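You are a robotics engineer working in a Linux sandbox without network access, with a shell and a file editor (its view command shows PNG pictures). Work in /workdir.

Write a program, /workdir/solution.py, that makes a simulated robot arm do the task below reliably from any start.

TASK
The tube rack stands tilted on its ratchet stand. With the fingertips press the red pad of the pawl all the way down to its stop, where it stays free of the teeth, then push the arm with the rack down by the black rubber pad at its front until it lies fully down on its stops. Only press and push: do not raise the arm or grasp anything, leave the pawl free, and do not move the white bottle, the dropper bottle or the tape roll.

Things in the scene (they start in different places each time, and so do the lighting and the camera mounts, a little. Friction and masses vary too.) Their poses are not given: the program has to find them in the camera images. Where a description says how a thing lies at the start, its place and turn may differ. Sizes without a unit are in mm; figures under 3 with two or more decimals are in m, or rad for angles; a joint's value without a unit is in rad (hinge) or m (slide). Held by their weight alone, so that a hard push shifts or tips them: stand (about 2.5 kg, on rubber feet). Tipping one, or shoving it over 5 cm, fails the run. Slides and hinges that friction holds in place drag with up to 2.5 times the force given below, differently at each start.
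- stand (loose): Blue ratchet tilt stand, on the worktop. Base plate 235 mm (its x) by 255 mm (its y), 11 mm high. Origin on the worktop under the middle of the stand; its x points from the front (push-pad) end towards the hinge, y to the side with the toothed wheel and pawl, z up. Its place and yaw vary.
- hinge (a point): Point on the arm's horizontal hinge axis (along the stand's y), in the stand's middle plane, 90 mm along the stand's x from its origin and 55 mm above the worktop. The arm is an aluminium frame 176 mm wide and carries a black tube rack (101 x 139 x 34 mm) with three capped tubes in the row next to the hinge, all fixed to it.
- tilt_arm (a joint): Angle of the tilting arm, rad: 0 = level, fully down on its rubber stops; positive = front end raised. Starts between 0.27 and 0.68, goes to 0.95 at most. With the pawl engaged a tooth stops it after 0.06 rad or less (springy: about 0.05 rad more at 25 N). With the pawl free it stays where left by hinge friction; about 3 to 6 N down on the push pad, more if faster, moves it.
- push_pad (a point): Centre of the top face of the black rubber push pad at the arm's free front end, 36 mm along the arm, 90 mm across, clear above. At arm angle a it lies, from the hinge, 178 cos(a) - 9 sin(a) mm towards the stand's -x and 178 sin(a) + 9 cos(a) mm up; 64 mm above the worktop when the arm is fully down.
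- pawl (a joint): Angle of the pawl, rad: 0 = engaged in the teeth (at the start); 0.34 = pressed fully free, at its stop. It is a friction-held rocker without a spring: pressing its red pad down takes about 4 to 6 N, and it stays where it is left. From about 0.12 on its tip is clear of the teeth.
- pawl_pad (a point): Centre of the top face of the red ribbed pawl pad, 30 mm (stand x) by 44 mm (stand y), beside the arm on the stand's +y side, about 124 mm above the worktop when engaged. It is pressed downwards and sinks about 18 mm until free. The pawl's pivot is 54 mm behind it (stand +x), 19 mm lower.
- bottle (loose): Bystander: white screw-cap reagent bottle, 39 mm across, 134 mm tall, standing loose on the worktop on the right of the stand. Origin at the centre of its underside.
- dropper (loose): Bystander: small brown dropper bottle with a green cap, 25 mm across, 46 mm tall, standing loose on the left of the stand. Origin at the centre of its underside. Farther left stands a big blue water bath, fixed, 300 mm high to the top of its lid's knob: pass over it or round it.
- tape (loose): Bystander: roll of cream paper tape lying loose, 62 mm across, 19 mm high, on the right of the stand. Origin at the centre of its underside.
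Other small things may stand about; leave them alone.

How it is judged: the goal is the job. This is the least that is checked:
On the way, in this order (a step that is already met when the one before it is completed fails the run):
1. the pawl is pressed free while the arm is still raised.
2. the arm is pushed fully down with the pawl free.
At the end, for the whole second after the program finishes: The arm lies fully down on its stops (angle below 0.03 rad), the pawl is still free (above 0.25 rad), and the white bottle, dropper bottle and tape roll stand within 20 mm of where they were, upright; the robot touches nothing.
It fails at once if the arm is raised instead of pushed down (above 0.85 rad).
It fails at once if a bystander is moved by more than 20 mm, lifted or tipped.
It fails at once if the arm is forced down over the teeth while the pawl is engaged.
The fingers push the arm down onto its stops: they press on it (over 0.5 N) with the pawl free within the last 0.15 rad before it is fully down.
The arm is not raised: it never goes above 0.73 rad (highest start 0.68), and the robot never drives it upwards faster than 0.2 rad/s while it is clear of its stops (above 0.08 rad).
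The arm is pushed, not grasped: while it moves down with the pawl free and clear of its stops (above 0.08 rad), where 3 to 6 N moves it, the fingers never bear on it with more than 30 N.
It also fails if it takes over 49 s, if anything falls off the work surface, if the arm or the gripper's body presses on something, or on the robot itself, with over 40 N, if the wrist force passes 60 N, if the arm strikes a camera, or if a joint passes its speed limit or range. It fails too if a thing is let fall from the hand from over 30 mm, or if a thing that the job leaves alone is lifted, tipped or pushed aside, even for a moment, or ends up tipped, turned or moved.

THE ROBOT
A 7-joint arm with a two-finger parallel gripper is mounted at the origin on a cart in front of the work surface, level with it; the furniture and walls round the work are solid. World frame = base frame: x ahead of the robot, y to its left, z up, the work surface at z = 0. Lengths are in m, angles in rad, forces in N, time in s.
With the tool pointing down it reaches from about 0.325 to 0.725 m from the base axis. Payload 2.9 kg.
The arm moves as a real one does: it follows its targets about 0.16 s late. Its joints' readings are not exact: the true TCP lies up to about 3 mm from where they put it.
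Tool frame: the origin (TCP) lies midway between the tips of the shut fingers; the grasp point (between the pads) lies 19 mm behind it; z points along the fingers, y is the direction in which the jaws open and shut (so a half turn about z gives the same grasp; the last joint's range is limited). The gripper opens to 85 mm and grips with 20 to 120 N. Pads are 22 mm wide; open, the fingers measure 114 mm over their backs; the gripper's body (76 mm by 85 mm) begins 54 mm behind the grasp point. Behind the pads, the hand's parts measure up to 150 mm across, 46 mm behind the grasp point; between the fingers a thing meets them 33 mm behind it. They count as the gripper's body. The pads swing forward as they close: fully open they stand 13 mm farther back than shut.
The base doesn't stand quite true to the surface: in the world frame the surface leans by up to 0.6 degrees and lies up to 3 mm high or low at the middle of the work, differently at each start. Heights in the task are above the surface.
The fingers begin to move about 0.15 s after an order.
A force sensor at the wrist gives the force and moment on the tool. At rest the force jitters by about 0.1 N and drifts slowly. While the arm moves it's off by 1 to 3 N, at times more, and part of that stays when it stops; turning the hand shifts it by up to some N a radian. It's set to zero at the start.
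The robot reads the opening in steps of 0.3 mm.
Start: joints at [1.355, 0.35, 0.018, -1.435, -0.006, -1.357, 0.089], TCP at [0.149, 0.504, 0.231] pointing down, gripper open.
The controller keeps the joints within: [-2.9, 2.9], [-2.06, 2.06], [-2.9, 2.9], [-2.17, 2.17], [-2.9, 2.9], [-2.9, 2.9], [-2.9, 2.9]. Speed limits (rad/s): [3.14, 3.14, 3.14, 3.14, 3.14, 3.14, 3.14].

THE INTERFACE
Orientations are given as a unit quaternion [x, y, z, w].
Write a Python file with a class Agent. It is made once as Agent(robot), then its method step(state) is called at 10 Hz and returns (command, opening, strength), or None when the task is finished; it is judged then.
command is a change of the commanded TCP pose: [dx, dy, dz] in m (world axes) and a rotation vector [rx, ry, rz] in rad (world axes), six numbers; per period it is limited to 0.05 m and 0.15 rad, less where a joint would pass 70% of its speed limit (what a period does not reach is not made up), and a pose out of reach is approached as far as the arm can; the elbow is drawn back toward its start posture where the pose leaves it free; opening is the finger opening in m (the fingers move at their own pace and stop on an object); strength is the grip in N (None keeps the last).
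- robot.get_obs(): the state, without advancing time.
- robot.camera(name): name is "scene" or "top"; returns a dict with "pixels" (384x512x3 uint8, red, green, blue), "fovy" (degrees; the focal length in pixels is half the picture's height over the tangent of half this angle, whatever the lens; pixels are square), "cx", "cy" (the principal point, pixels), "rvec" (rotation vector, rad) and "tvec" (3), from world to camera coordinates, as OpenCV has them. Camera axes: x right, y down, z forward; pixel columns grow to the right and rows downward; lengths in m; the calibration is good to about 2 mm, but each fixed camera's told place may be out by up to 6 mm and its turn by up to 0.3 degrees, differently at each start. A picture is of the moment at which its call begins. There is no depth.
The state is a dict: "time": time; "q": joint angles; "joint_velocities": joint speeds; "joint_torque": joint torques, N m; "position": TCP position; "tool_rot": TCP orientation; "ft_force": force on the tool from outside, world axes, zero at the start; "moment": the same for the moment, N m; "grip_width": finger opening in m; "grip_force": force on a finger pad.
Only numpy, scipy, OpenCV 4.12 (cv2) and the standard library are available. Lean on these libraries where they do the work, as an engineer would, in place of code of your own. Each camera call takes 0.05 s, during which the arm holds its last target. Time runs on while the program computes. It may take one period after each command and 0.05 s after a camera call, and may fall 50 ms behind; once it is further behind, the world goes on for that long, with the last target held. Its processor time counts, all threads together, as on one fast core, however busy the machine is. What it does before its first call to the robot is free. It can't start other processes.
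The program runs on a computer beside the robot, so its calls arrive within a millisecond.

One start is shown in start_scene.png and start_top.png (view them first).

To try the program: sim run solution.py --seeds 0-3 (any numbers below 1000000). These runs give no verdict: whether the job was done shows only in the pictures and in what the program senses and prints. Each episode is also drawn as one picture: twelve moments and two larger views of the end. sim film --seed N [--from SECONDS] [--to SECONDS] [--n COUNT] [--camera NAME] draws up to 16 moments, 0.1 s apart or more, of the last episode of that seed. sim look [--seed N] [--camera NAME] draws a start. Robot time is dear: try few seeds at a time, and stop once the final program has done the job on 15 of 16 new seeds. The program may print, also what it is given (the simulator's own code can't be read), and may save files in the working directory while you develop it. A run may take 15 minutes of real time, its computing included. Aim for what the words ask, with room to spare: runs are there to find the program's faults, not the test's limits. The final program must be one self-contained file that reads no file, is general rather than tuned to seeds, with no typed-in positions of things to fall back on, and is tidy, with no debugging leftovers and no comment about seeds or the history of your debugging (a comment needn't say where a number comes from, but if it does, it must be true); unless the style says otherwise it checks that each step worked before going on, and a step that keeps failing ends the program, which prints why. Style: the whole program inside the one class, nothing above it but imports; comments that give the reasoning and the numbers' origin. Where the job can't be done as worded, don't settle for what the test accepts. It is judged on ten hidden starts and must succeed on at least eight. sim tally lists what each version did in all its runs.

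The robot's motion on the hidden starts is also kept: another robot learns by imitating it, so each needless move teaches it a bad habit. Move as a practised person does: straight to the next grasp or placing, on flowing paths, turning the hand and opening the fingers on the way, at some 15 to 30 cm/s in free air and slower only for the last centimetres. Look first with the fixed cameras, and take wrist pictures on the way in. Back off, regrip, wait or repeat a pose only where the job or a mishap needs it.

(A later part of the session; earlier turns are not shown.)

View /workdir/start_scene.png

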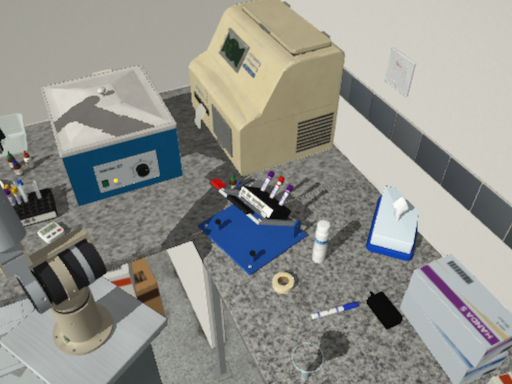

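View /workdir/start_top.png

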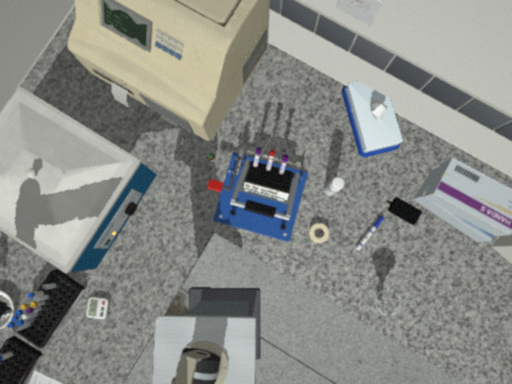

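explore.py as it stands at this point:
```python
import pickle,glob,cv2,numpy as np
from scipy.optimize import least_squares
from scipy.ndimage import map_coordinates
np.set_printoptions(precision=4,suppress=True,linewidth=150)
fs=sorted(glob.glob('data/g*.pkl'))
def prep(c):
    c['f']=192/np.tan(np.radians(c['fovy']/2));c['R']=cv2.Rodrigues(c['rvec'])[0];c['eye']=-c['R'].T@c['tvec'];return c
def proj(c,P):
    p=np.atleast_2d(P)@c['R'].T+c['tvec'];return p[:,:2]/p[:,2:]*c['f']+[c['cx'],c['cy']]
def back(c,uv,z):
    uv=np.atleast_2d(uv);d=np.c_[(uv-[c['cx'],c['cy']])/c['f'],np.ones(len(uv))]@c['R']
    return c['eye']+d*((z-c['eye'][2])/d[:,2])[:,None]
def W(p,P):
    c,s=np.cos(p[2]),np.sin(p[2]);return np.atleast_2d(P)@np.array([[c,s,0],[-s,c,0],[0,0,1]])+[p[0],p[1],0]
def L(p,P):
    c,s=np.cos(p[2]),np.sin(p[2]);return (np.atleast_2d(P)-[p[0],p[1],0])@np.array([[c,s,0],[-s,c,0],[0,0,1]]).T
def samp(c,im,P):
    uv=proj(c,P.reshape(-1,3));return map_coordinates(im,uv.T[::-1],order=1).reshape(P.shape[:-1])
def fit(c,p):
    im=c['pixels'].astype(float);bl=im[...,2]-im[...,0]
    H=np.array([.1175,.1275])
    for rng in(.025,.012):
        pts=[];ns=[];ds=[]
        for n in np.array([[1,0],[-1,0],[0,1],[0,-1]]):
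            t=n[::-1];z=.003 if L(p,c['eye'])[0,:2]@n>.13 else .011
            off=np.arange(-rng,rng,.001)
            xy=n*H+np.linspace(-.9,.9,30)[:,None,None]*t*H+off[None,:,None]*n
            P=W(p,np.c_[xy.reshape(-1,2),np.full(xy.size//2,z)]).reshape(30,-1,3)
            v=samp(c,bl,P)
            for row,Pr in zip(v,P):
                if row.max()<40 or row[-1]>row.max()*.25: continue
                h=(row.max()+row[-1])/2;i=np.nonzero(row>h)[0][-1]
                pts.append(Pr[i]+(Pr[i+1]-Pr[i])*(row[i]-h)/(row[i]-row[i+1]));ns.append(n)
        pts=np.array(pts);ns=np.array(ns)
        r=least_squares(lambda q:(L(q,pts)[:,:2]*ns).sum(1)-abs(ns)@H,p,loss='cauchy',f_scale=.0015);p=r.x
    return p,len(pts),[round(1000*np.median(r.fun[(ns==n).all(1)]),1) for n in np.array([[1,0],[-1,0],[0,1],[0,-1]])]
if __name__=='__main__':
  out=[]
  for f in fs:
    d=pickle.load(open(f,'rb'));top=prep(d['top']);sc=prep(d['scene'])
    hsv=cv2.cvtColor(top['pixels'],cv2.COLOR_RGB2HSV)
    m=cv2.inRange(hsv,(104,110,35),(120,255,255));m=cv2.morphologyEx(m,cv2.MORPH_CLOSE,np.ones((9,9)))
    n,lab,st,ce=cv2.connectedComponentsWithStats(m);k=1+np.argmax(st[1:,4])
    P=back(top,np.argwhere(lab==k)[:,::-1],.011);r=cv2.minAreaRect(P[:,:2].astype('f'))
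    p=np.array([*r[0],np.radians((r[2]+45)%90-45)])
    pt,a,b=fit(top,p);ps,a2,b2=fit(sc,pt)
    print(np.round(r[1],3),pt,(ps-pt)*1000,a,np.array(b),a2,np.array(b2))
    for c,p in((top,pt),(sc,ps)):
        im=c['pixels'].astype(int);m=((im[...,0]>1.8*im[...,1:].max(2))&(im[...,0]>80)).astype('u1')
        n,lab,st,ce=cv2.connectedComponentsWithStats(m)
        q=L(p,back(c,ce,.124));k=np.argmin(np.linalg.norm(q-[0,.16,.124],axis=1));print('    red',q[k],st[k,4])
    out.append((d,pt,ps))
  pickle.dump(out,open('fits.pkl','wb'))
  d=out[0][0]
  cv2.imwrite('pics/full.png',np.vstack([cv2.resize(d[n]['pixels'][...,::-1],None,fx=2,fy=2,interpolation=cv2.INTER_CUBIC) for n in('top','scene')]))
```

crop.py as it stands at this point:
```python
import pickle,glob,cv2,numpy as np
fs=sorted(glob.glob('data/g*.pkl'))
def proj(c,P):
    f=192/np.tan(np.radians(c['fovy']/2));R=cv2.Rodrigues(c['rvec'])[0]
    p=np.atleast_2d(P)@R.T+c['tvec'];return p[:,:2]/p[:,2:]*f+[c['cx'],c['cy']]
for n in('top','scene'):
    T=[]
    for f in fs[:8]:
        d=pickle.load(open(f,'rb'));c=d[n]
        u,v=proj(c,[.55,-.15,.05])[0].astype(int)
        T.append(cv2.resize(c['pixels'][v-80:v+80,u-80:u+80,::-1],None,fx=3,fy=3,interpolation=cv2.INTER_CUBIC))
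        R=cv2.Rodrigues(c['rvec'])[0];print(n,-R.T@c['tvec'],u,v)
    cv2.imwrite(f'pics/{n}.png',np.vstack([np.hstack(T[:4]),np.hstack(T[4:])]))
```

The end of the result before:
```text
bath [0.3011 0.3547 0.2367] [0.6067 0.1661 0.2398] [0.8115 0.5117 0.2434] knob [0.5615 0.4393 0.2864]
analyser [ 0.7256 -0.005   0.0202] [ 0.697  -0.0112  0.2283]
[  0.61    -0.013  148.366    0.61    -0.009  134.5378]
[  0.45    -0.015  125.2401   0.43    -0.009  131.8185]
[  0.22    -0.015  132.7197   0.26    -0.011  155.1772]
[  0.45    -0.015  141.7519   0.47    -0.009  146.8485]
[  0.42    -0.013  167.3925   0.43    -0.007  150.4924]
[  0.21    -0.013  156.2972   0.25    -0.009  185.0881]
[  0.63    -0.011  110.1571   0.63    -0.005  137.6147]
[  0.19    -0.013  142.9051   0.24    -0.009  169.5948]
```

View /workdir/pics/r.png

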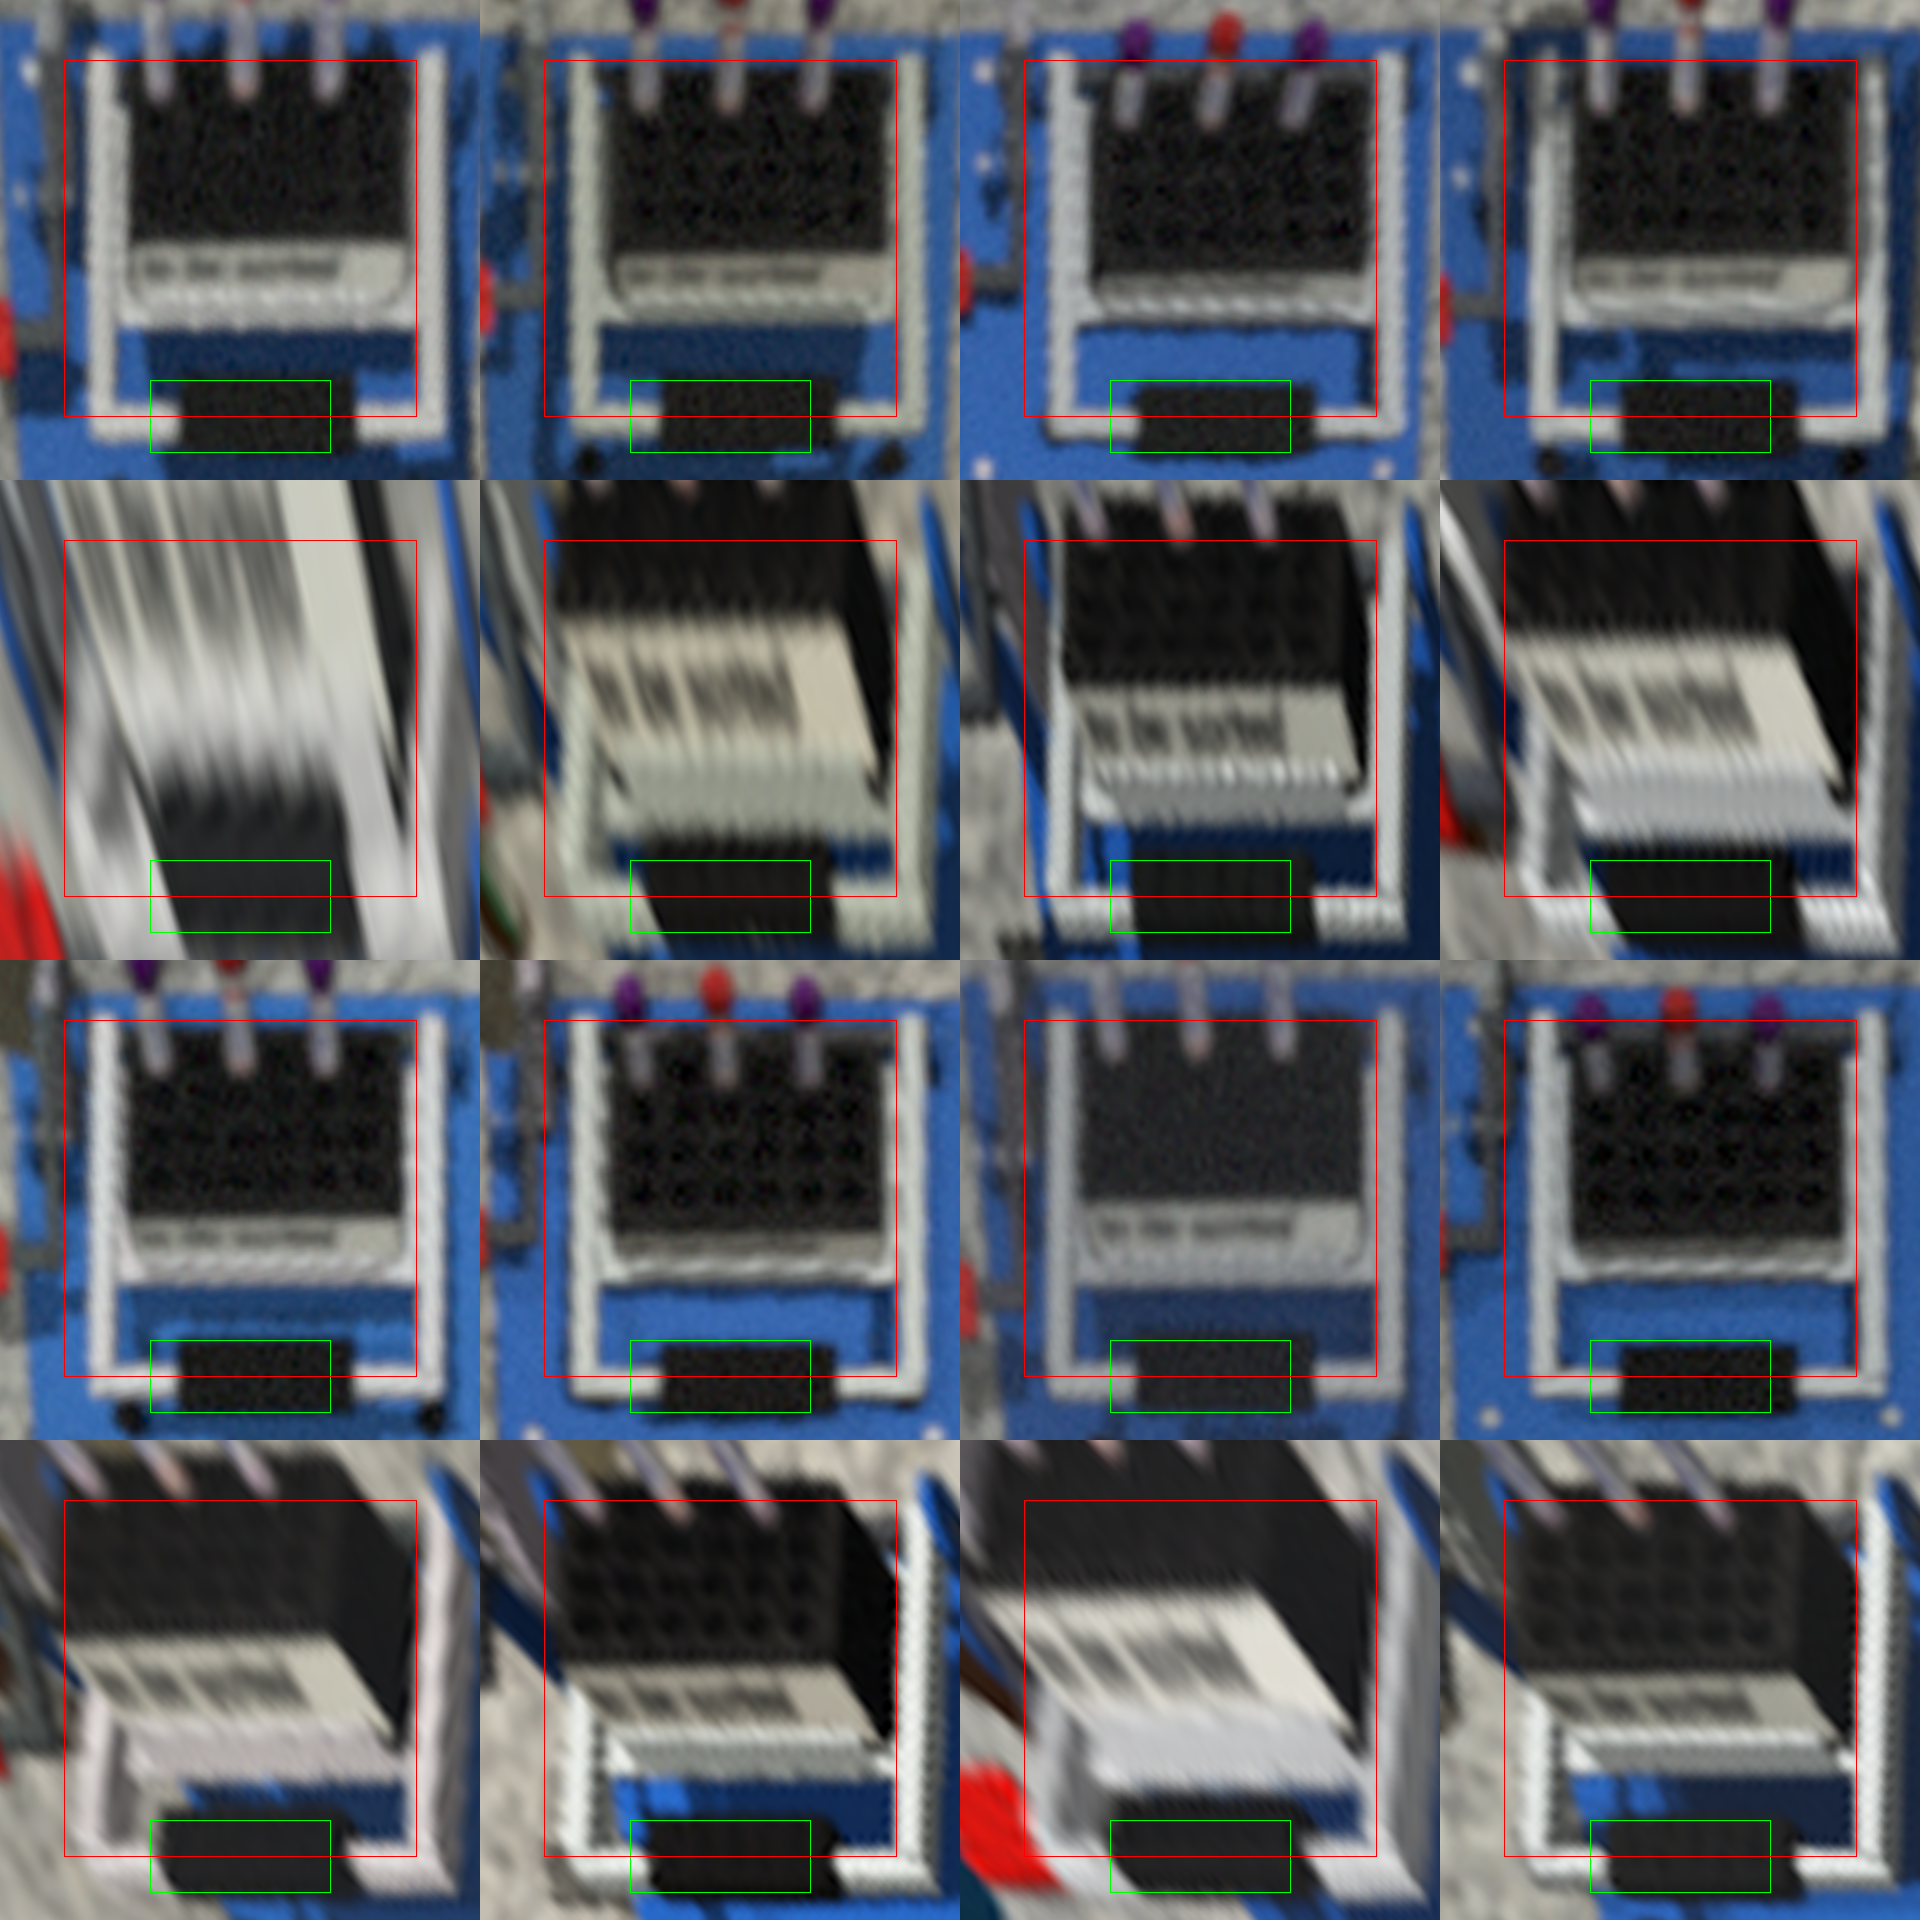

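```bash
cd /workdir; python3 - <<'E'
s=open('explore.py').read()
s=s.replace("bl=im[...,2]-im[...,0]","bl=(im[...,2]-im[...,0])/(im[...,2]+im[...,0]+10)")
s=s.replace("row.max()<40 or row[-1]>row.max()*.25","row.max()<.3 or row[-1]>row.max()*.3").replace("z=.003 if","z=.005 if")
open('explore.py','w').write(s)
E
python3 explore.py; cat > e3.py <<'E'
from explore import *
from scipy.optimize import minimize
out=pickle.load(open('fits.pkl','rb'))
def arm(a,u,y,h):
    a,u,y,h=np.broadcast_arrays(a,u,y,h)
    return np.stack([.09-u*np.cos(a)+h*np.sin(a),y,.055+u*np.sin(a)+h*np.cos(a)],-1)
for d,_,_ in out:
    for c in(d['top'],d['scene']): c['lo']=cv2.GaussianBlur(c['pixels'].min(2).astype('f'),(0,0),.8);c['hi']=cv2.GaussianBlur(c['pixels'].max(2).astype('f'),(0,0),.8)
A=np.arange(.1,.8,.005)[:,None]
def S(c,p,x0,y0,ub,h):
    o=[x0,y0,0]
    B=np.concatenate([arm(A,np.linspace(.1,.17,6),.081,h),arm(A,np.linspace(.1,.17,6),-.081,h),arm(A,ub,np.r_[-.08,-.07,-.06,-.052,.052,.06,.07,.08],h)],1)+o
    D=np.concatenate([arm(A,u,np.linspace(-.036,.036,5),.007) for u in(.166,.19)],1)+o
    f=lambda im,P:samp(c,im,W(p,P.reshape(-1,3)).reshape(P.shape)).mean(1)
    return f(c['lo'],B)-f(c['hi'],D)
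def tot(v,pr=False):
    t=0
    for d,pt,ps in out:
        a=S(d['top'],pt,*v);b=S(d['scene'],ps,*v);t+=(a+b).max()
        if pr:print(A[a.argmax()],A[b.argmax()],A[(a+b).argmax()],a.max(),b.max())
    return -t/8
r=minimize(lambda v:tot(v/1000),[0,-12.5,182,0],method='Nelder-Mead',options=dict(initial_simplex=np.array([0,-12.5,182,0])+np.r_[np.zeros((1,4)),3*np.eye(4)]));print(r.x,r.fun);tot(r.x/1000,True)
E
python3 e3.py
```

```text
[0.233 0.255] [ 0.4948 -0.0607  0.4026] [-1.7788  2.3028 -2.0735] 107 [-1.6 -0.6 -1.2 -0.9] 91 [-2.6  0.1 -0.1 -0.1]
    red [-0.0191  0.1365  0.124 ] 144
    red [-0.0215  0.1383  0.124 ] 100
[0.231 0.251] [ 0.6059 -0.1214  0.2021] [ 7.6035 -6.1534  0.8366] 109 [-3.1 -0.6 -2.8 -0.7] 82 [-4.8 -0.1 -2.4 -0.6]
    red [-0.0182  0.135   0.124 ] 140
    red [-0.022  0.134  0.124] 98
[0.233 0.252] [ 0.5868 -0.2306  0.1917] [-2.0181  4.0896  0.0959] 108 [-2.1 -0.7 -2.1 -0.9] 92 [-1.4 -0.  -2.9 -0.6]
    red [-0.0201  0.137   0.124 ] 134
    red [-0.0234  0.135   0.124 ] 97
[0.232 0.253] [ 0.5319 -0.1691  0.05  ] [-7.812   5.3045  0.5563] 111 [-3.2 -0.6 -2.3 -1.2] 83 [-4.2 -0.  -1.6 -0.6]
    red [-0.0191  0.1363  0.124 ] 124
    red [-0.0207  0.1346  0.124 ] 104
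[0.252 0.231] [ 0.6001 -0.084  -0.223 ] [1.8389 2.0939 6.9987] 106 [-3.6 -0.5 -2.9 -0.5] 80 [-3.6 -0.  -2.6 -0.4]
    red [-0.018   0.1353  0.124 ] 132
    red [-0.0205  0.134   0.124 ] 84
[0.252 0.231] [ 0.6105 -0.1026 -0.1334] [-0.115   0.1841  6.9723] 105 [-3.8 -0.4 -2.7 -0.8] 80 [-4.4 -0.1 -2.  -0.4]
    red [-0.0201  0.1334  0.124 ] 129
    red [-0.0209  0.1316  0.124 ] 87
[0.252 0.232] [ 0.5026 -0.0752 -0.2555] [6.1022 9.4009 3.2931] 107 [-1.9 -0.7 -1.5 -0.7] 83 [-2.5 -0.1 -1.6 -0.5]
    red [-0.0184  0.1368  0.124 ] 126
    red [-0.0189  0.1382  0.124 ] 83
[0.253 0.233] [ 0.5146 -0.0962 -0.1406] [-4.7982 -0.1346 -3.7821] 110 [-1.5 -0.7 -1.4 -0.8] 79 [-2.2 -0.  -1.2 -0.3]
    red [-0.0197  0.1345  0.124 ] 151
    red [-0.0196  0.1334  0.124 ] 95
[ -4.1813 -12.846  179.7107   6.7932] -275.3169250488281
[0.64] [0.64] [0.64] 144.38483 129.56433
[0.48] [0.455] [0.46] 118.6672 127.388405
[0.295] [0.28] [0.28] 126.44357 145.72087
[0.49] [0.485] [0.485] 134.9176 138.06636
[0.47] [0.465] [0.465] 161.61758 138.5877
[0.28] [0.275] [0.275] 146.0968 175.47688
[0.665] [0.665] [0.665] 105.418816 124.51375
[0.275] [0.27] [0.27] 132.45255 159.392
```

```bash
cd /workdir; mkdir -p looks; for s in $(seq 100 123); do sim look --seed $s --camera top >/dev/null; mv pics/look_$s.png looks/top_$s.png; done; python3 - <<'E'
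import cv2,glob,numpy as np
I=[cv2.imread(f) for f in sorted(glob.glob('looks/top*'))];print(I[0].shape)
I=[cv2.resize(cv2.resize(i,(512,384))[90:280,140:350],None,fx=1.5,fy=1.5) for i in I]
cv2.imwrite('pics/m.png',np.vstack([np.hstack(I[k:k+6]) for k in range(0,24,6)]))
E
sim tally
```

View /workdir/pics/m.png

```text
version 1, grab.py: 8 runs, on seeds 0-7; peak wrist force 1 N, highest fall 0 mm, largest shift of a thing to be left alone 7 mm
The program as it stands hasn't run.
mv: cannot stat 'pics/look_100.png': No such file or directory
mv: cannot stat 'pics/look_101.png': No such file or directory
mv: cannot stat 'pics/look_102.png': No such file or directory
mv: cannot stat 'pics/look_103.png': No such file or directory
mv: cannot stat 'pics/look_104.png': No such file or directory
mv: cannot stat 'pics/look_105.png': No such file or directory
mv: cannot stat 'pics/look_106.png': No such file or directory
mv: cannot stat 'pics/look_107.png': No such file or directory
mv: cannot stat 'pics/look_108.png': No such file or directory
mv: cannot stat 'pics/look_109.png': No such file or directory
mv: cannot stat 'pics/look_110.png': No such file or directory
mv: cannot stat 'pics/look_111.png': No such file or directory
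mv: cannot stat 'pics/look_112.png': No such file or directory
mv: cannot stat 'pics/look_113.png': No such file or directory
mv: cannot stat 'pics/look_114.png': No such file or directory
mv: cannot stat 'pics/look_115.png': No such file or directory
mv: cannot stat 'pics/look_116.png': No such file or directory
mv: cannot stat 'pics/look_117.png': No such file or directory
mv: cannot stat 'pics/look_118.png': No such file or directory
mv: cannot stat 'pics/look_119.png': No such file or directory
mv: cannot stat 'pics/look_120.png': No such file or directory
mv: cannot stat 'pics/look_121.png': No such file or directory
mv: cannot stat 'pics/look_122.png': No such file or directory
mv: cannot stat 'pics/look_123.png': No such file or directory
Traceback (most recent call last):
  File "<stdin>", line 2, in <module>
IndexError: list index out of range
```

```text
The path /workdir/pics/m.png does not exist. Please provide a valid path.
```

```bash
cd /workdir; ls -t pics | head -40; for k in $(seq 2 25); do cp pics/look_$k.png looks/top_$((k+98)).png; done; python3 - <<'E'
import cv2,glob,numpy as np
I=[cv2.imread(f) for f in sorted(glob.glob('looks/top*'))];print(I[0].shape)
I=[cv2.resize(cv2.resize(i,(512,384))[90:280,140:350],None,fx=1.5,fy=1.5) for i in I]
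cv2.imwrite('pics/m.png',np.vstack([np.hstack(I[k:k+6]) for k in range(0,24,6)]))
E
```

View /workdir/pics/m.png

```text
look_25.png
look_24.png
look_23.png
look_22.png
look_21.png
look_20.png
look_19.png
look_18.png
look_17.png
look_16.png
look_15.png
look_14.png
look_13.png
look_12.png
look_11.png
look_10.png
look_9.png
look_8.png
look_7.png
look_6.png
look_5.png
look_4.png
look_3.png
look_2.png
full.png
r.png
scene.png
top.png
look_1.png
(384, 512, 3)
```

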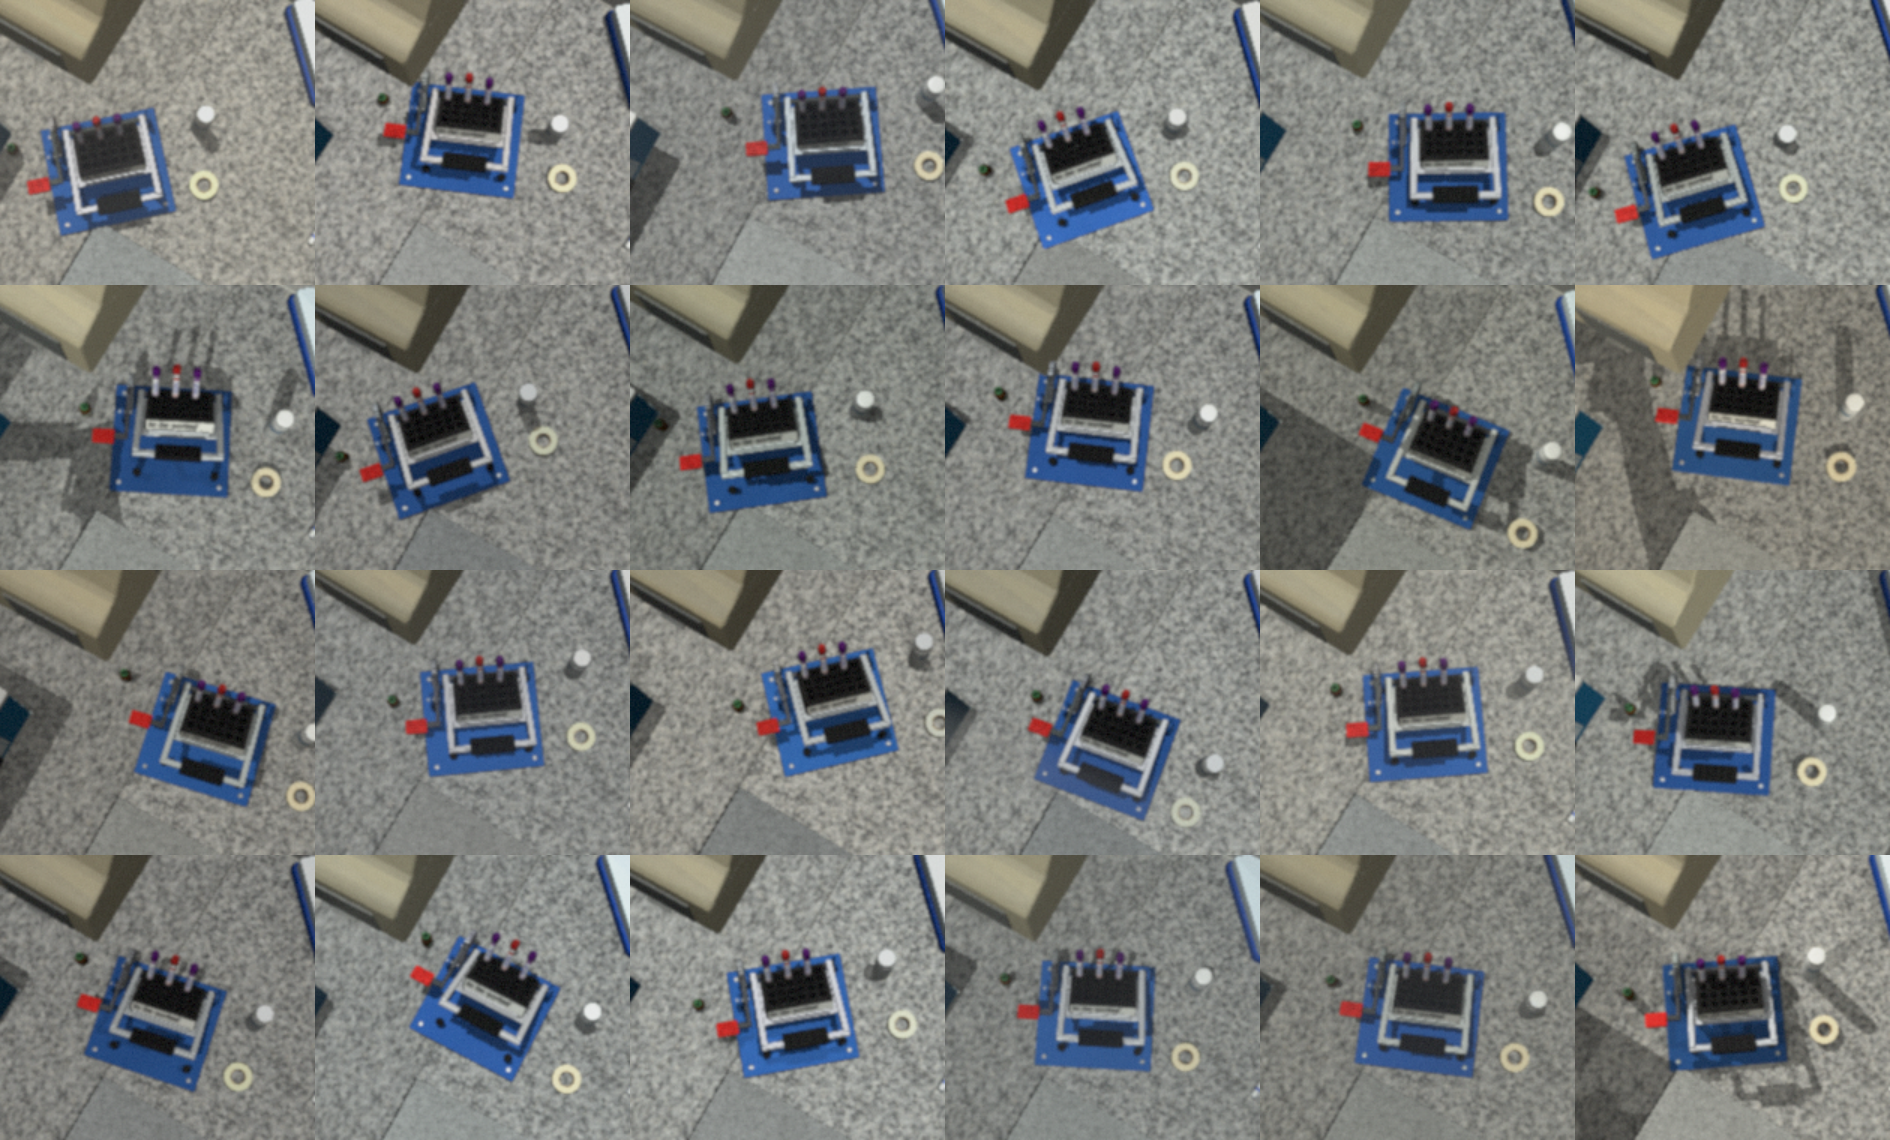

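```bash
cd /workdir; cat > solution.py <<'E'
import cv2
import numpy as np
from scipy.ndimage import gaussian_filter1d, map_coordinates
from scipy.optimize import least_squares
from scipy.spatial.transform import Rotation, Slerp


class Agent:
    """Frees the stand's pawl, then pushes the tilted arm down, both with the shut fingertips.

    The fixed cameras give the stand's pose and the arm's angle. Each press ends when the wrist
    feels a hard stop, and counts only if that stop lies at the height the task gives for it.
    Lengths are in m, angles in rad, forces in N. A stand pose is (x, y, yaw).
    """

    class Mishap(Exception):
        """A step did not work; the message says why."""

    DT = 0.1
    ATTEMPTS = 3
    UP = np.array([0.0, 0.0, 1.0])

    # The stand, in its own frame, from the task text.
    PLATE_HALF = np.array([0.1175, 0.1275])
    PLATE_TOP = 0.011
    HINGE_X, HINGE_Z = 0.090, 0.055
    PAD_ALONG, PAD_ABOVE = 0.178, 0.009
    PAWL_TOP, PAWL_TRAVEL = 0.124, 0.018
    # Measured in the camera pictures: the plate's centre and, roughly, the red pad's.
    PLATE_CENTRE = np.array([0.003, 0.0125])
    PAWL_NEAR = np.array([-0.015, 0.148])

    CRUISE_Z = 0.335      # the water bath is 0.300 high
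    FREE_SPEED = 0.30
    ACCEL = 0.7
    PAWL_SPEED = 0.03
    PUSH_SPEED = 0.06
    SEAT_SPEED = 0.015
    STOP_FORCE = 20.0

    def __init__(self, robot):
        self.robot = robot
        self.state = None
        self.position = None    # commanded TCP pose
        self.rotation = None
        self.job = self.run()

    def step(self, state):
        self.state = state
        if self.position is None:
            self.position = np.array(state["position"], float)
            self.rotation = Rotation.from_quat(state["tool_rot"])
        target = next(self.job, None)
        if target is None:
            return None
        position, rotation = target
        command = np.r_[position - self.position, (rotation * self.rotation.inv()).as_rotvec()]
        self.position, self.rotation = position, rotation
        # The fingers shut on the first move and stay shut, making one stiff tip.
        return command, 0.0, 60.0

    # ------------------------------------------------------------------ the job

    def run(self):
        stand, pawl, angle = self.look()
        print(stand, pawl, angle)
        yield from self.press_pawl(stand, pawl)
        yield from self.push_arm(stand, angle)
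        yield from self.travel([self.position + 0.04 * self.UP], self.rotation)
        for _ in range(3):
            yield self.position, self.rotation

    def hand(self, stand, lean):
        """Pointing down with the jaws' axis along the stand's x; lean tips the wrist to the front."""
        return Rotation.from_euler("ZYZX", [0, 0, 0, 0][:0] or None) if False else (
            Rotation.from_euler("ZYZ", [stand[2], -lean, np.pi / 2]) * Rotation.from_euler("x", np.pi))

    def press_pawl(self, stand, pawl):
        tip = lambda z: self.to_world(stand, [pawl[0] - 0.004, pawl[1], z])
        above = tip(self.PAWL_TOP + 0.015)
        way = above - self.position
        over = [np.r_[self.position[:2] + 0.12 * way[:2], self.CRUISE_Z], np.r_[above[:2], self.CRUISE_Z]]
        yield from self.travel(over + [above], self.hand(stand, 0.15), self.PAWL_SPEED, blend=0.03)
        z = np.arange(self.PAWL_TOP + 0.015, self.PAWL_TOP - self.PAWL_TRAVEL - 0.02, -0.001)
        yield from self.press(np.array([tip(h) for h in z]), self.PAWL_SPEED, self.PAWL_TOP - self.PAWL_TRAVEL)

    def push_arm(self, stand, angle):
        angles = np.arange(angle + 0.13, -0.12, -0.005)
        arc = self.to_world(stand, self.arm_point(angles, self.PAD_ALONG, 0.0, self.PAD_ABOVE) + [0.005, 0, 0])
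        height = max(arc[0, 2] + 0.025, self.PAWL_TOP + 0.03)
        over = [np.r_[self.position[:2], height], np.r_[arc[0, :2], height]]
        yield from self.travel(over + [arc[0]], self.hand(stand, 0.0), self.PUSH_SPEED, blend=0.012)
        yield from self.press(arc, self.PUSH_SPEED, self.HINGE_Z + self.PAD_ABOVE)

    # ------------------------------------------------------------------ motion

    @staticmethod
    def arc_length(points):
        return np.r_[0.0, np.cumsum(np.linalg.norm(np.diff(points, axis=0), axis=1))]

    @staticmethod
    def point_at(points, length, s):
        return np.stack([np.interp(s, length, column) for column in points.T], axis=-1)

    def travel(self, waypoints, rotation, end_speed=0.0, blend=0.01):
        corners = np.array([self.position, *waypoints])
        length = self.arc_length(corners)
        n = int(length[-1] / 0.001) + 2
        path = self.point_at(corners, length, np.linspace(0, length[-1], n))
        pad = int(4 * blend / 0.001) + 1
        path = np.pad(path, ((pad, pad), (0, 0)), mode="reflect", reflect_type="odd")
        path = gaussian_filter1d(path, blend / 0.001, axis=0)[pad:-pad]
        s = self.arc_length(path)
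        bend = np.linalg.norm(np.gradient(np.gradient(path, s, axis=0), s, axis=0), axis=1)
        square = np.minimum(self.FREE_SPEED ** 2, 1.5 * self.ACCEL / (bend + 1e-6))
        square[0], square[-1] = 0.0, end_speed ** 2
        speed = np.sqrt((square + 2 * self.ACCEL * np.abs(s[:, None] - s)).min(axis=1))
        time = np.r_[0.0, np.cumsum(2 * np.diff(s) / (speed[1:] + speed[:-1]))]
        steps = int(np.ceil(time[-1] / self.DT))
        turn = Slerp([0, 1], Rotation.concatenate([self.rotation, rotation]))
        for share in np.arange(1, steps + 1) / steps:
            u = min(share / 0.85, 1.0)
            yield self.point_at(path, time, share * time[-1]), turn(u * u * (3 - 2 * u))

    def press(self, path, speed, stop_z):
        length = self.arc_length(path)
        s = 0.0
        zero = self.state["ft_force"][2]
        while s < length[-1]:
            if self.state["ft_force"][2] - zero > self.STOP_FORCE:
                return
            s += self.DT * np.clip(3.0 * (self.position[2] - stop_z - 0.003), self.SEAT_SPEED, speed)
            yield self.point_at(path, length, s), self.rotation

    # ------------------------------------------------------------------ geometry

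    @staticmethod
    def to_world(stand, points):
        turn = Rotation.from_euler("z", stand[2]).as_matrix()
        return np.asarray(points) @ turn.T + [stand[0], stand[1], 0.0]

    @staticmethod
    def to_stand(stand, points):
        turn = Rotation.from_euler("z", stand[2]).as_matrix()
        return (np.asarray(points) - [stand[0], stand[1], 0.0]) @ turn

    def arm_point(self, angle, along, across, above):
        """A point fixed to the arm (measured from the hinge), in the stand's frame."""
        c, s = np.cos(angle), np.sin(angle)
        return np.stack(np.broadcast_arrays(self.HINGE_X - along * c + above * s, across,
                                            self.HINGE_Z + along * s + above * c), axis=-1)

    # ------------------------------------------------------------------ vision

    class View:
        """One picture with its pinhole model."""

        def __init__(self, shot):
            self.rgb = shot["pixels"].astype(np.float32)
            self.focal = len(self.rgb) / 2 / np.tan(np.radians(shot["fovy"]) / 2)
            self.centre = np.array([shot["cx"], shot["cy"]])
            self.turn = Rotation.from_rotvec(shot["rvec"]).as_matrix()
            self.eye = -self.turn.T @ shot["tvec"]
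            # Colour ratios change little with light and shadow: about 0 on the grey worktop,
            # 0.4 to 0.7 on the blue plate and on the red pad.
            r, g, b = np.moveaxis(self.rgb, 2, 0)
            self.blue = (b - r) / (b + r + 10)
            self.red = (r - np.maximum(g, b)) / (r + np.maximum(g, b) + 10)

        def sample(self, image, points):
            """The image's values where the world points appear."""
            p = (points - self.eye) @ self.turn.T
            uv = p[..., :2] / p[..., 2:] * self.focal + self.centre
            return map_coordinates(image, [uv[..., 1], uv[..., 0]], order=1, mode="nearest")

        def on_plane(self, pixels, z):
            """The world points at height z that the pixels (column, row) show."""
            rays = np.c_[(pixels - self.centre) / self.focal, np.ones(len(pixels))] @ self.turn
            return self.eye + rays * (z - self.eye[2]) / rays[:, 2:]

    def look(self):
        """Returns the stand's pose, the red pad's (x, y) on the stand and the arm's angle."""
        top, scene = (self.View(self.robot.camera(name)) for name in ("top", "scene"))
        rough, red_pad = self.find_stand(top)
        by_top = self.fit_plate(top, rough)
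        by_scene = self.fit_plate(scene, by_top)
        # Whatever is measured against the plate in the same picture is free of that camera's
        # mounting error. Only the stand's pose bears it, so both cameras are averaged there,
        # the steeper one counting more.
        angle = self.find_angle([(top, by_top), (scene, by_scene)])
        return 0.6 * by_top + 0.4 * by_scene, self.to_stand(by_top, red_pad)[:2], angle

    def find_stand(self, view):
        """A rough stand pose and the red pad's place: a plate-sized blue patch, the pad beside it."""
        _, _, stats, centres = cv2.connectedComponentsWithStats(np.uint8(view.red > 0.2))
        # The pad covers some 130 pixels, a red tube cap under 50.
        reds = view.on_plane(centres[1:][stats[1:, cv2.CC_STAT_AREA] > 60], self.PAWL_TOP)
        # The closing bridges the arm's rails where they cut the plate into pieces.
        mask = cv2.morphologyEx(np.uint8(view.blue > 0.22), cv2.MORPH_CLOSE, np.ones((9, 9), np.uint8))
        for outline in cv2.findContours(mask, cv2.RETR_EXTERNAL, cv2.CHAIN_APPROX_SIMPLE)[0]:
            points = view.on_plane(outline[:, 0], self.PLATE_TOP)
            centre, size, degrees = cv2.minAreaRect(np.float32(points[:, :2]))
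            if np.abs(np.sort(size) - 2 * self.PLATE_HALF).max() > 0.05:
                continue
            for yaw in np.radians((degrees + np.arange(0, 360, 90) + 180) % 360 - 180):
                origin = self.to_world([*centre, yaw], [*-self.PLATE_CENTRE, 0.0])
                stand = np.r_[origin[:2], yaw]
                for red in reds:
                    if np.linalg.norm(self.to_stand(stand, red)[:2] - self.PAWL_NEAR) < 0.035:
                        return stand, red
        raise self.Mishap("no blue plate with a red pad beside it in the top picture")

    def fit_plate(self, view, stand):
        """Refines the stand's pose by fitting the plate's outline to where the blue ends."""
        for reach in (0.03, 0.012):
            offsets = np.arange(-reach, reach, 0.001)
            edges, normals = [], []
            for normal in np.array([[1, 0], [-1, 0], [0, 1], [0, -1]]):
                # A side that faces the camera shows its flank, so its outline lies lower.
                facing = self.to_stand(stand, view.eye)[:2] @ normal > self.PLATE_HALF.max()
                z = self.PLATE_TOP / 2 if facing else self.PLATE_TOP
                side = (normal + np.linspace(-0.9, 0.9, 30)[:, None] * normal[::-1]) * self.PLATE_HALF
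                xy = self.PLATE_CENTRE + side[:, None] + offsets[:, None] * normal
                lines = self.to_world(stand, np.insert(xy, 2, z, axis=2))
                for line, blue in zip(lines, view.sample(view.blue, lines)):
                    if blue.max() > 0.25 and blue[-1] < 0.3 * blue.max():
                        last = np.flatnonzero(blue > (blue.max() + blue[-1]) / 2)[-1]
                        edges.append(line[last:last + 2].mean(axis=0))
                        normals.append(normal)
            if len(edges) < 40:
                raise self.Mishap("too little of the stand's plate is in view")
            edges, normals = np.array(edges), np.array(normals)

            def misfit(p):
                # p[3] takes up the blur, which shifts all four edges alike.
                local = self.to_stand(p, edges)[:, :2] - self.PLATE_CENTRE
                return (local * normals).sum(axis=1) - np.abs(normals) @ self.PLATE_HALF - p[3]

            stand = least_squares(misfit, np.r_[stand, 0.0], loss="cauchy", f_scale=0.002).x[:3]
        return stand

    def find_angle(self, fits):
        """The arm's angle at which its frame looks brightest and its push pad darkest."""
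        angles = np.arange(-0.05, 0.8, 0.005)[:, None]
        # Lines on top of the side rails, the front bar and the pad, measured in the pictures.
        rails = [self.arm_point(angles, np.linspace(0.10, 0.17, 6), y, 0.006) for y in (-0.081, 0.081)]
        bar = [self.arm_point(angles, 0.180, side * np.linspace(0.052, 0.08, 4), 0.006) for side in (-1, 1)]
        pad = [self.arm_point(angles, u, np.linspace(-0.036, 0.036, 5), 0.007) for u in (0.166, 0.190)]
        contrast = 0.0
        for view, stand in fits:
            rgb = cv2.GaussianBlur(view.rgb, (0, 0), 0.8)
            r, g, b = cv2.split(rgb)
            bright = view.sample(cv2.min(r, b), self.to_world(stand, np.hstack(rails + bar)))
            dark = view.sample(cv2.max(r, b), self.to_world(stand, np.hstack(pad)))
            contrast = contrast + (bright.mean(axis=1) - dark.mean(axis=1)) / len(fits)
        # A true match gives over 100 grey levels.
        if contrast.max() < 50:
            raise self.Mishap("the tilting arm cannot be made out in the pictures")
        return angles[contrast.argmax(), 0]
E
python3 - <<'E'
s=open('/workdir/solution.py').read()
a=s.index('        return Rotation.from_euler("ZYZX"');b=s.index('    def press_pawl')
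s=s[:a]+'        return Rotation.from_euler("ZYZ", [stand[2], -lean, np.pi / 2]) * Rotation.from_euler("x", np.pi)\n\n'+s[b:]
open('/workdir/solution.py','w').write(s)
E
cat > off.py <<'E'
import pickle,glob,time,cv2,numpy as np
from solution import Agent
np.set_printoptions(precision=4,suppress=True,linewidth=150)
class R:
    def camera(s,n): return s.d[n]
r=R();a=Agent(r)
for f in sorted(glob.glob('data/g*.pkl')):
    r.d=pickle.load(open(f,'rb'));t=time.process_time();print(*a.look(),round(time.process_time()-t,3))
c=dict(r.d['top'])
for f in sorted(glob.glob('looks/top*')):
    c['pixels']=cv2.imread(f)[...,::-1];v=a.View(c);s,red=a.find_stand(v);s2=a.fit_plate(v,s);print(s2,s2-s,a.to_stand(s2,red),a.find_angle([(v,s2)]))
E
python3 off.py
cat > mkdev.sh <<'E'
cat solution.py > dev.py; cat >> dev.py <<'X'

_step=Agent.step
def step(self,st):
    import pickle,time
    if not hasattr(self,'log'): self.log=[];self.fn='/workdir/logs/%d.pkl'%time.time_ns()
    prev=None if self.position is None else self.position.copy()
    out=_step(self,st)
    self.log.append((st,prev))
    if out is None or len(self.log)%20==0: pickle.dump(self.log,open(self.fn,'wb'))
    return out
Agent.step=step
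X
E
cat > show.py <<'E'
import pickle,glob,sys,numpy as np
np.set_printoptions(precision=1,suppress=True,linewidth=170,floatmode='fixed')
for f in sorted(glob.glob('logs/*'))[-int(sys.argv[1]):]:
    print(f)
    for st,c in pickle.load(open(f,'rb')):
        if c is None: continue
        print('%.2f'%st['time'],st['position']*1e3,(c-st['position'])*1e3,st['ft_force'],'w%.1f'%(st['grip_width']*1e3),'qd%.2f'%abs(st['joint_velocities']).max())
E
mkdir -p logs
```

```text
[ 0.4958 -0.0727  0.4022] [-0.0153  0.1485] 0.6399999999999996 0.188
[ 0.6071 -0.1381  0.2015] [-0.0139  0.1486] 0.4699999999999998 0.142
[ 0.5844 -0.2429  0.1917] [-0.0165  0.1505] 0.28999999999999987 0.147
[ 0.525  -0.1802  0.0503] [-0.0151  0.149 ] 0.4899999999999997 0.151
[ 0.5935 -0.0955 -0.223 ] [-0.0141  0.1489] 0.4699999999999998 0.148
[ 0.6041 -0.1154 -0.1319] [-0.0155  0.1475] 0.28499999999999986 0.153
[ 0.4981 -0.0831 -0.2536] [-0.0143  0.1498] 0.6649999999999996 0.158
[ 0.5073 -0.1086 -0.1408] [-0.0159  0.1474] 0.26999999999999985 0.151
[ 0.5067 -0.0584  0.195 ] [ 0.0002 -0.0003 -0.0064] [-0.0113  0.145   0.124 ] 0.3399999999999998
[ 0.5687 -0.1432 -0.1349] [ 0.0003 -0.0002 -0.0018] [-0.0129  0.1444  0.124 ] 0.5149999999999997
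[ 0.5626 -0.2412  0.0585] [ 0.0004  0.0001 -0.0056] [-0.0152  0.152   0.124 ] 0.30999999999999983
[ 0.4893 -0.1193  0.3253] [ 0.0003 -0.0001  0.0005] [-0.0111  0.1468  0.124 ] 0.6499999999999996
[ 0.5109 -0.2298 -0.0038] [ 0.0005 -0.0005  0.0032] [-0.0141  0.1544  0.124 ] 0.4549999999999998
[ 0.4638 -0.0825  0.2654] [-0.     -0.0001 -0.0014] [-0.0136  0.1478  0.124 ] 0.6349999999999996
[ 0.5349 -0.1947 -0.0727] [ 0.0007 -0.0001  0.0009] [-0.0108  0.1499  0.124 ] 0.6849999999999996
[ 0.5204 -0.0911  0.3197] [0.0004 0.0002 0.0011] [-0.0103  0.1493  0.124 ] 0.5249999999999997
[ 0.5145 -0.1087  0.1243] [ 0.0004  0.0004 -0.0011] [-0.0124  0.1508  0.124 ] 0.6499999999999996
[ 0.5536 -0.1384 -0.1326] [ 0.0001 -0.0003  0.0006] [-0.0113  0.1494  0.124 ] 0.5449999999999997
[ 0.4934 -0.2022 -0.4049] [ 0.0007 -0.0004 -0.0003] [-0.012   0.1501  0.124 ] 0.3299999999999998
[ 0.5685 -0.1759 -0.1409] [ 0.0004 -0.0003 -0.0004] [-0.0155  0.1528  0.124 ] 0.4599999999999998
[ 0.5029 -0.2664 -0.3153] [ 0.0002  0.0001 -0.0001] [-0.0135  0.152   0.124 ] 0.3349999999999998
[ 0.5516 -0.185   0.0793] [ 0.      0.0001 -0.0028] [-0.0168  0.1464  0.124 ] 0.4349999999999998
[ 0.5673 -0.2563  0.2167] [ 0.0002 -0.0001  0.    ] [-0.0134  0.15    0.124 ] 0.5249999999999997
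[ 0.4795 -0.1735 -0.3777] [-0.0002  0.0003 -0.0012] [-0.0137  0.1501  0.124 ] 0.4699999999999998
[ 0.5401 -0.1805  0.0639] [ 0.0006 -0.0003 -0.0007] [-0.0137  0.1497  0.124 ] 0.4849999999999997
[ 0.5072 -0.1264 -0.0854] [-0.0001  0.     -0.0011] [-0.0166  0.1479  0.124 ] 0.31499999999999984
[ 0.5049 -0.1596 -0.3402] [-0.      0.0002  0.0009] [-0.0137  0.1465  0.124 ] 0.6399999999999996
[ 0.5356 -0.1895 -0.5009] [ 0.0002 -0.0004 -0.0023] [-0.0138  0.148   0.124 ] 0.6799999999999996
[ 0.5282 -0.1757  0.1621] [ 0.0003 -0.0001 -0.0024] [-0.0159  0.1472  0.124 ] 0.4949999999999997
[ 0.5244 -0.15   -0.0723] [0.0003 0.0003 0.0005] [-0.0114  0.1445  0.124 ] 0.5499999999999996
[ 0.5206 -0.1701 -0.1394] [ 0.0004 -0.     -0.0005] [-0.0133  0.1494  0.124 ] 0.4649999999999998
[ 0.5315 -0.1475  0.0714] [0.0003 0.0004 0.0038] [-0.0133  0.1486  0.124 ] 0.3649999999999998
```

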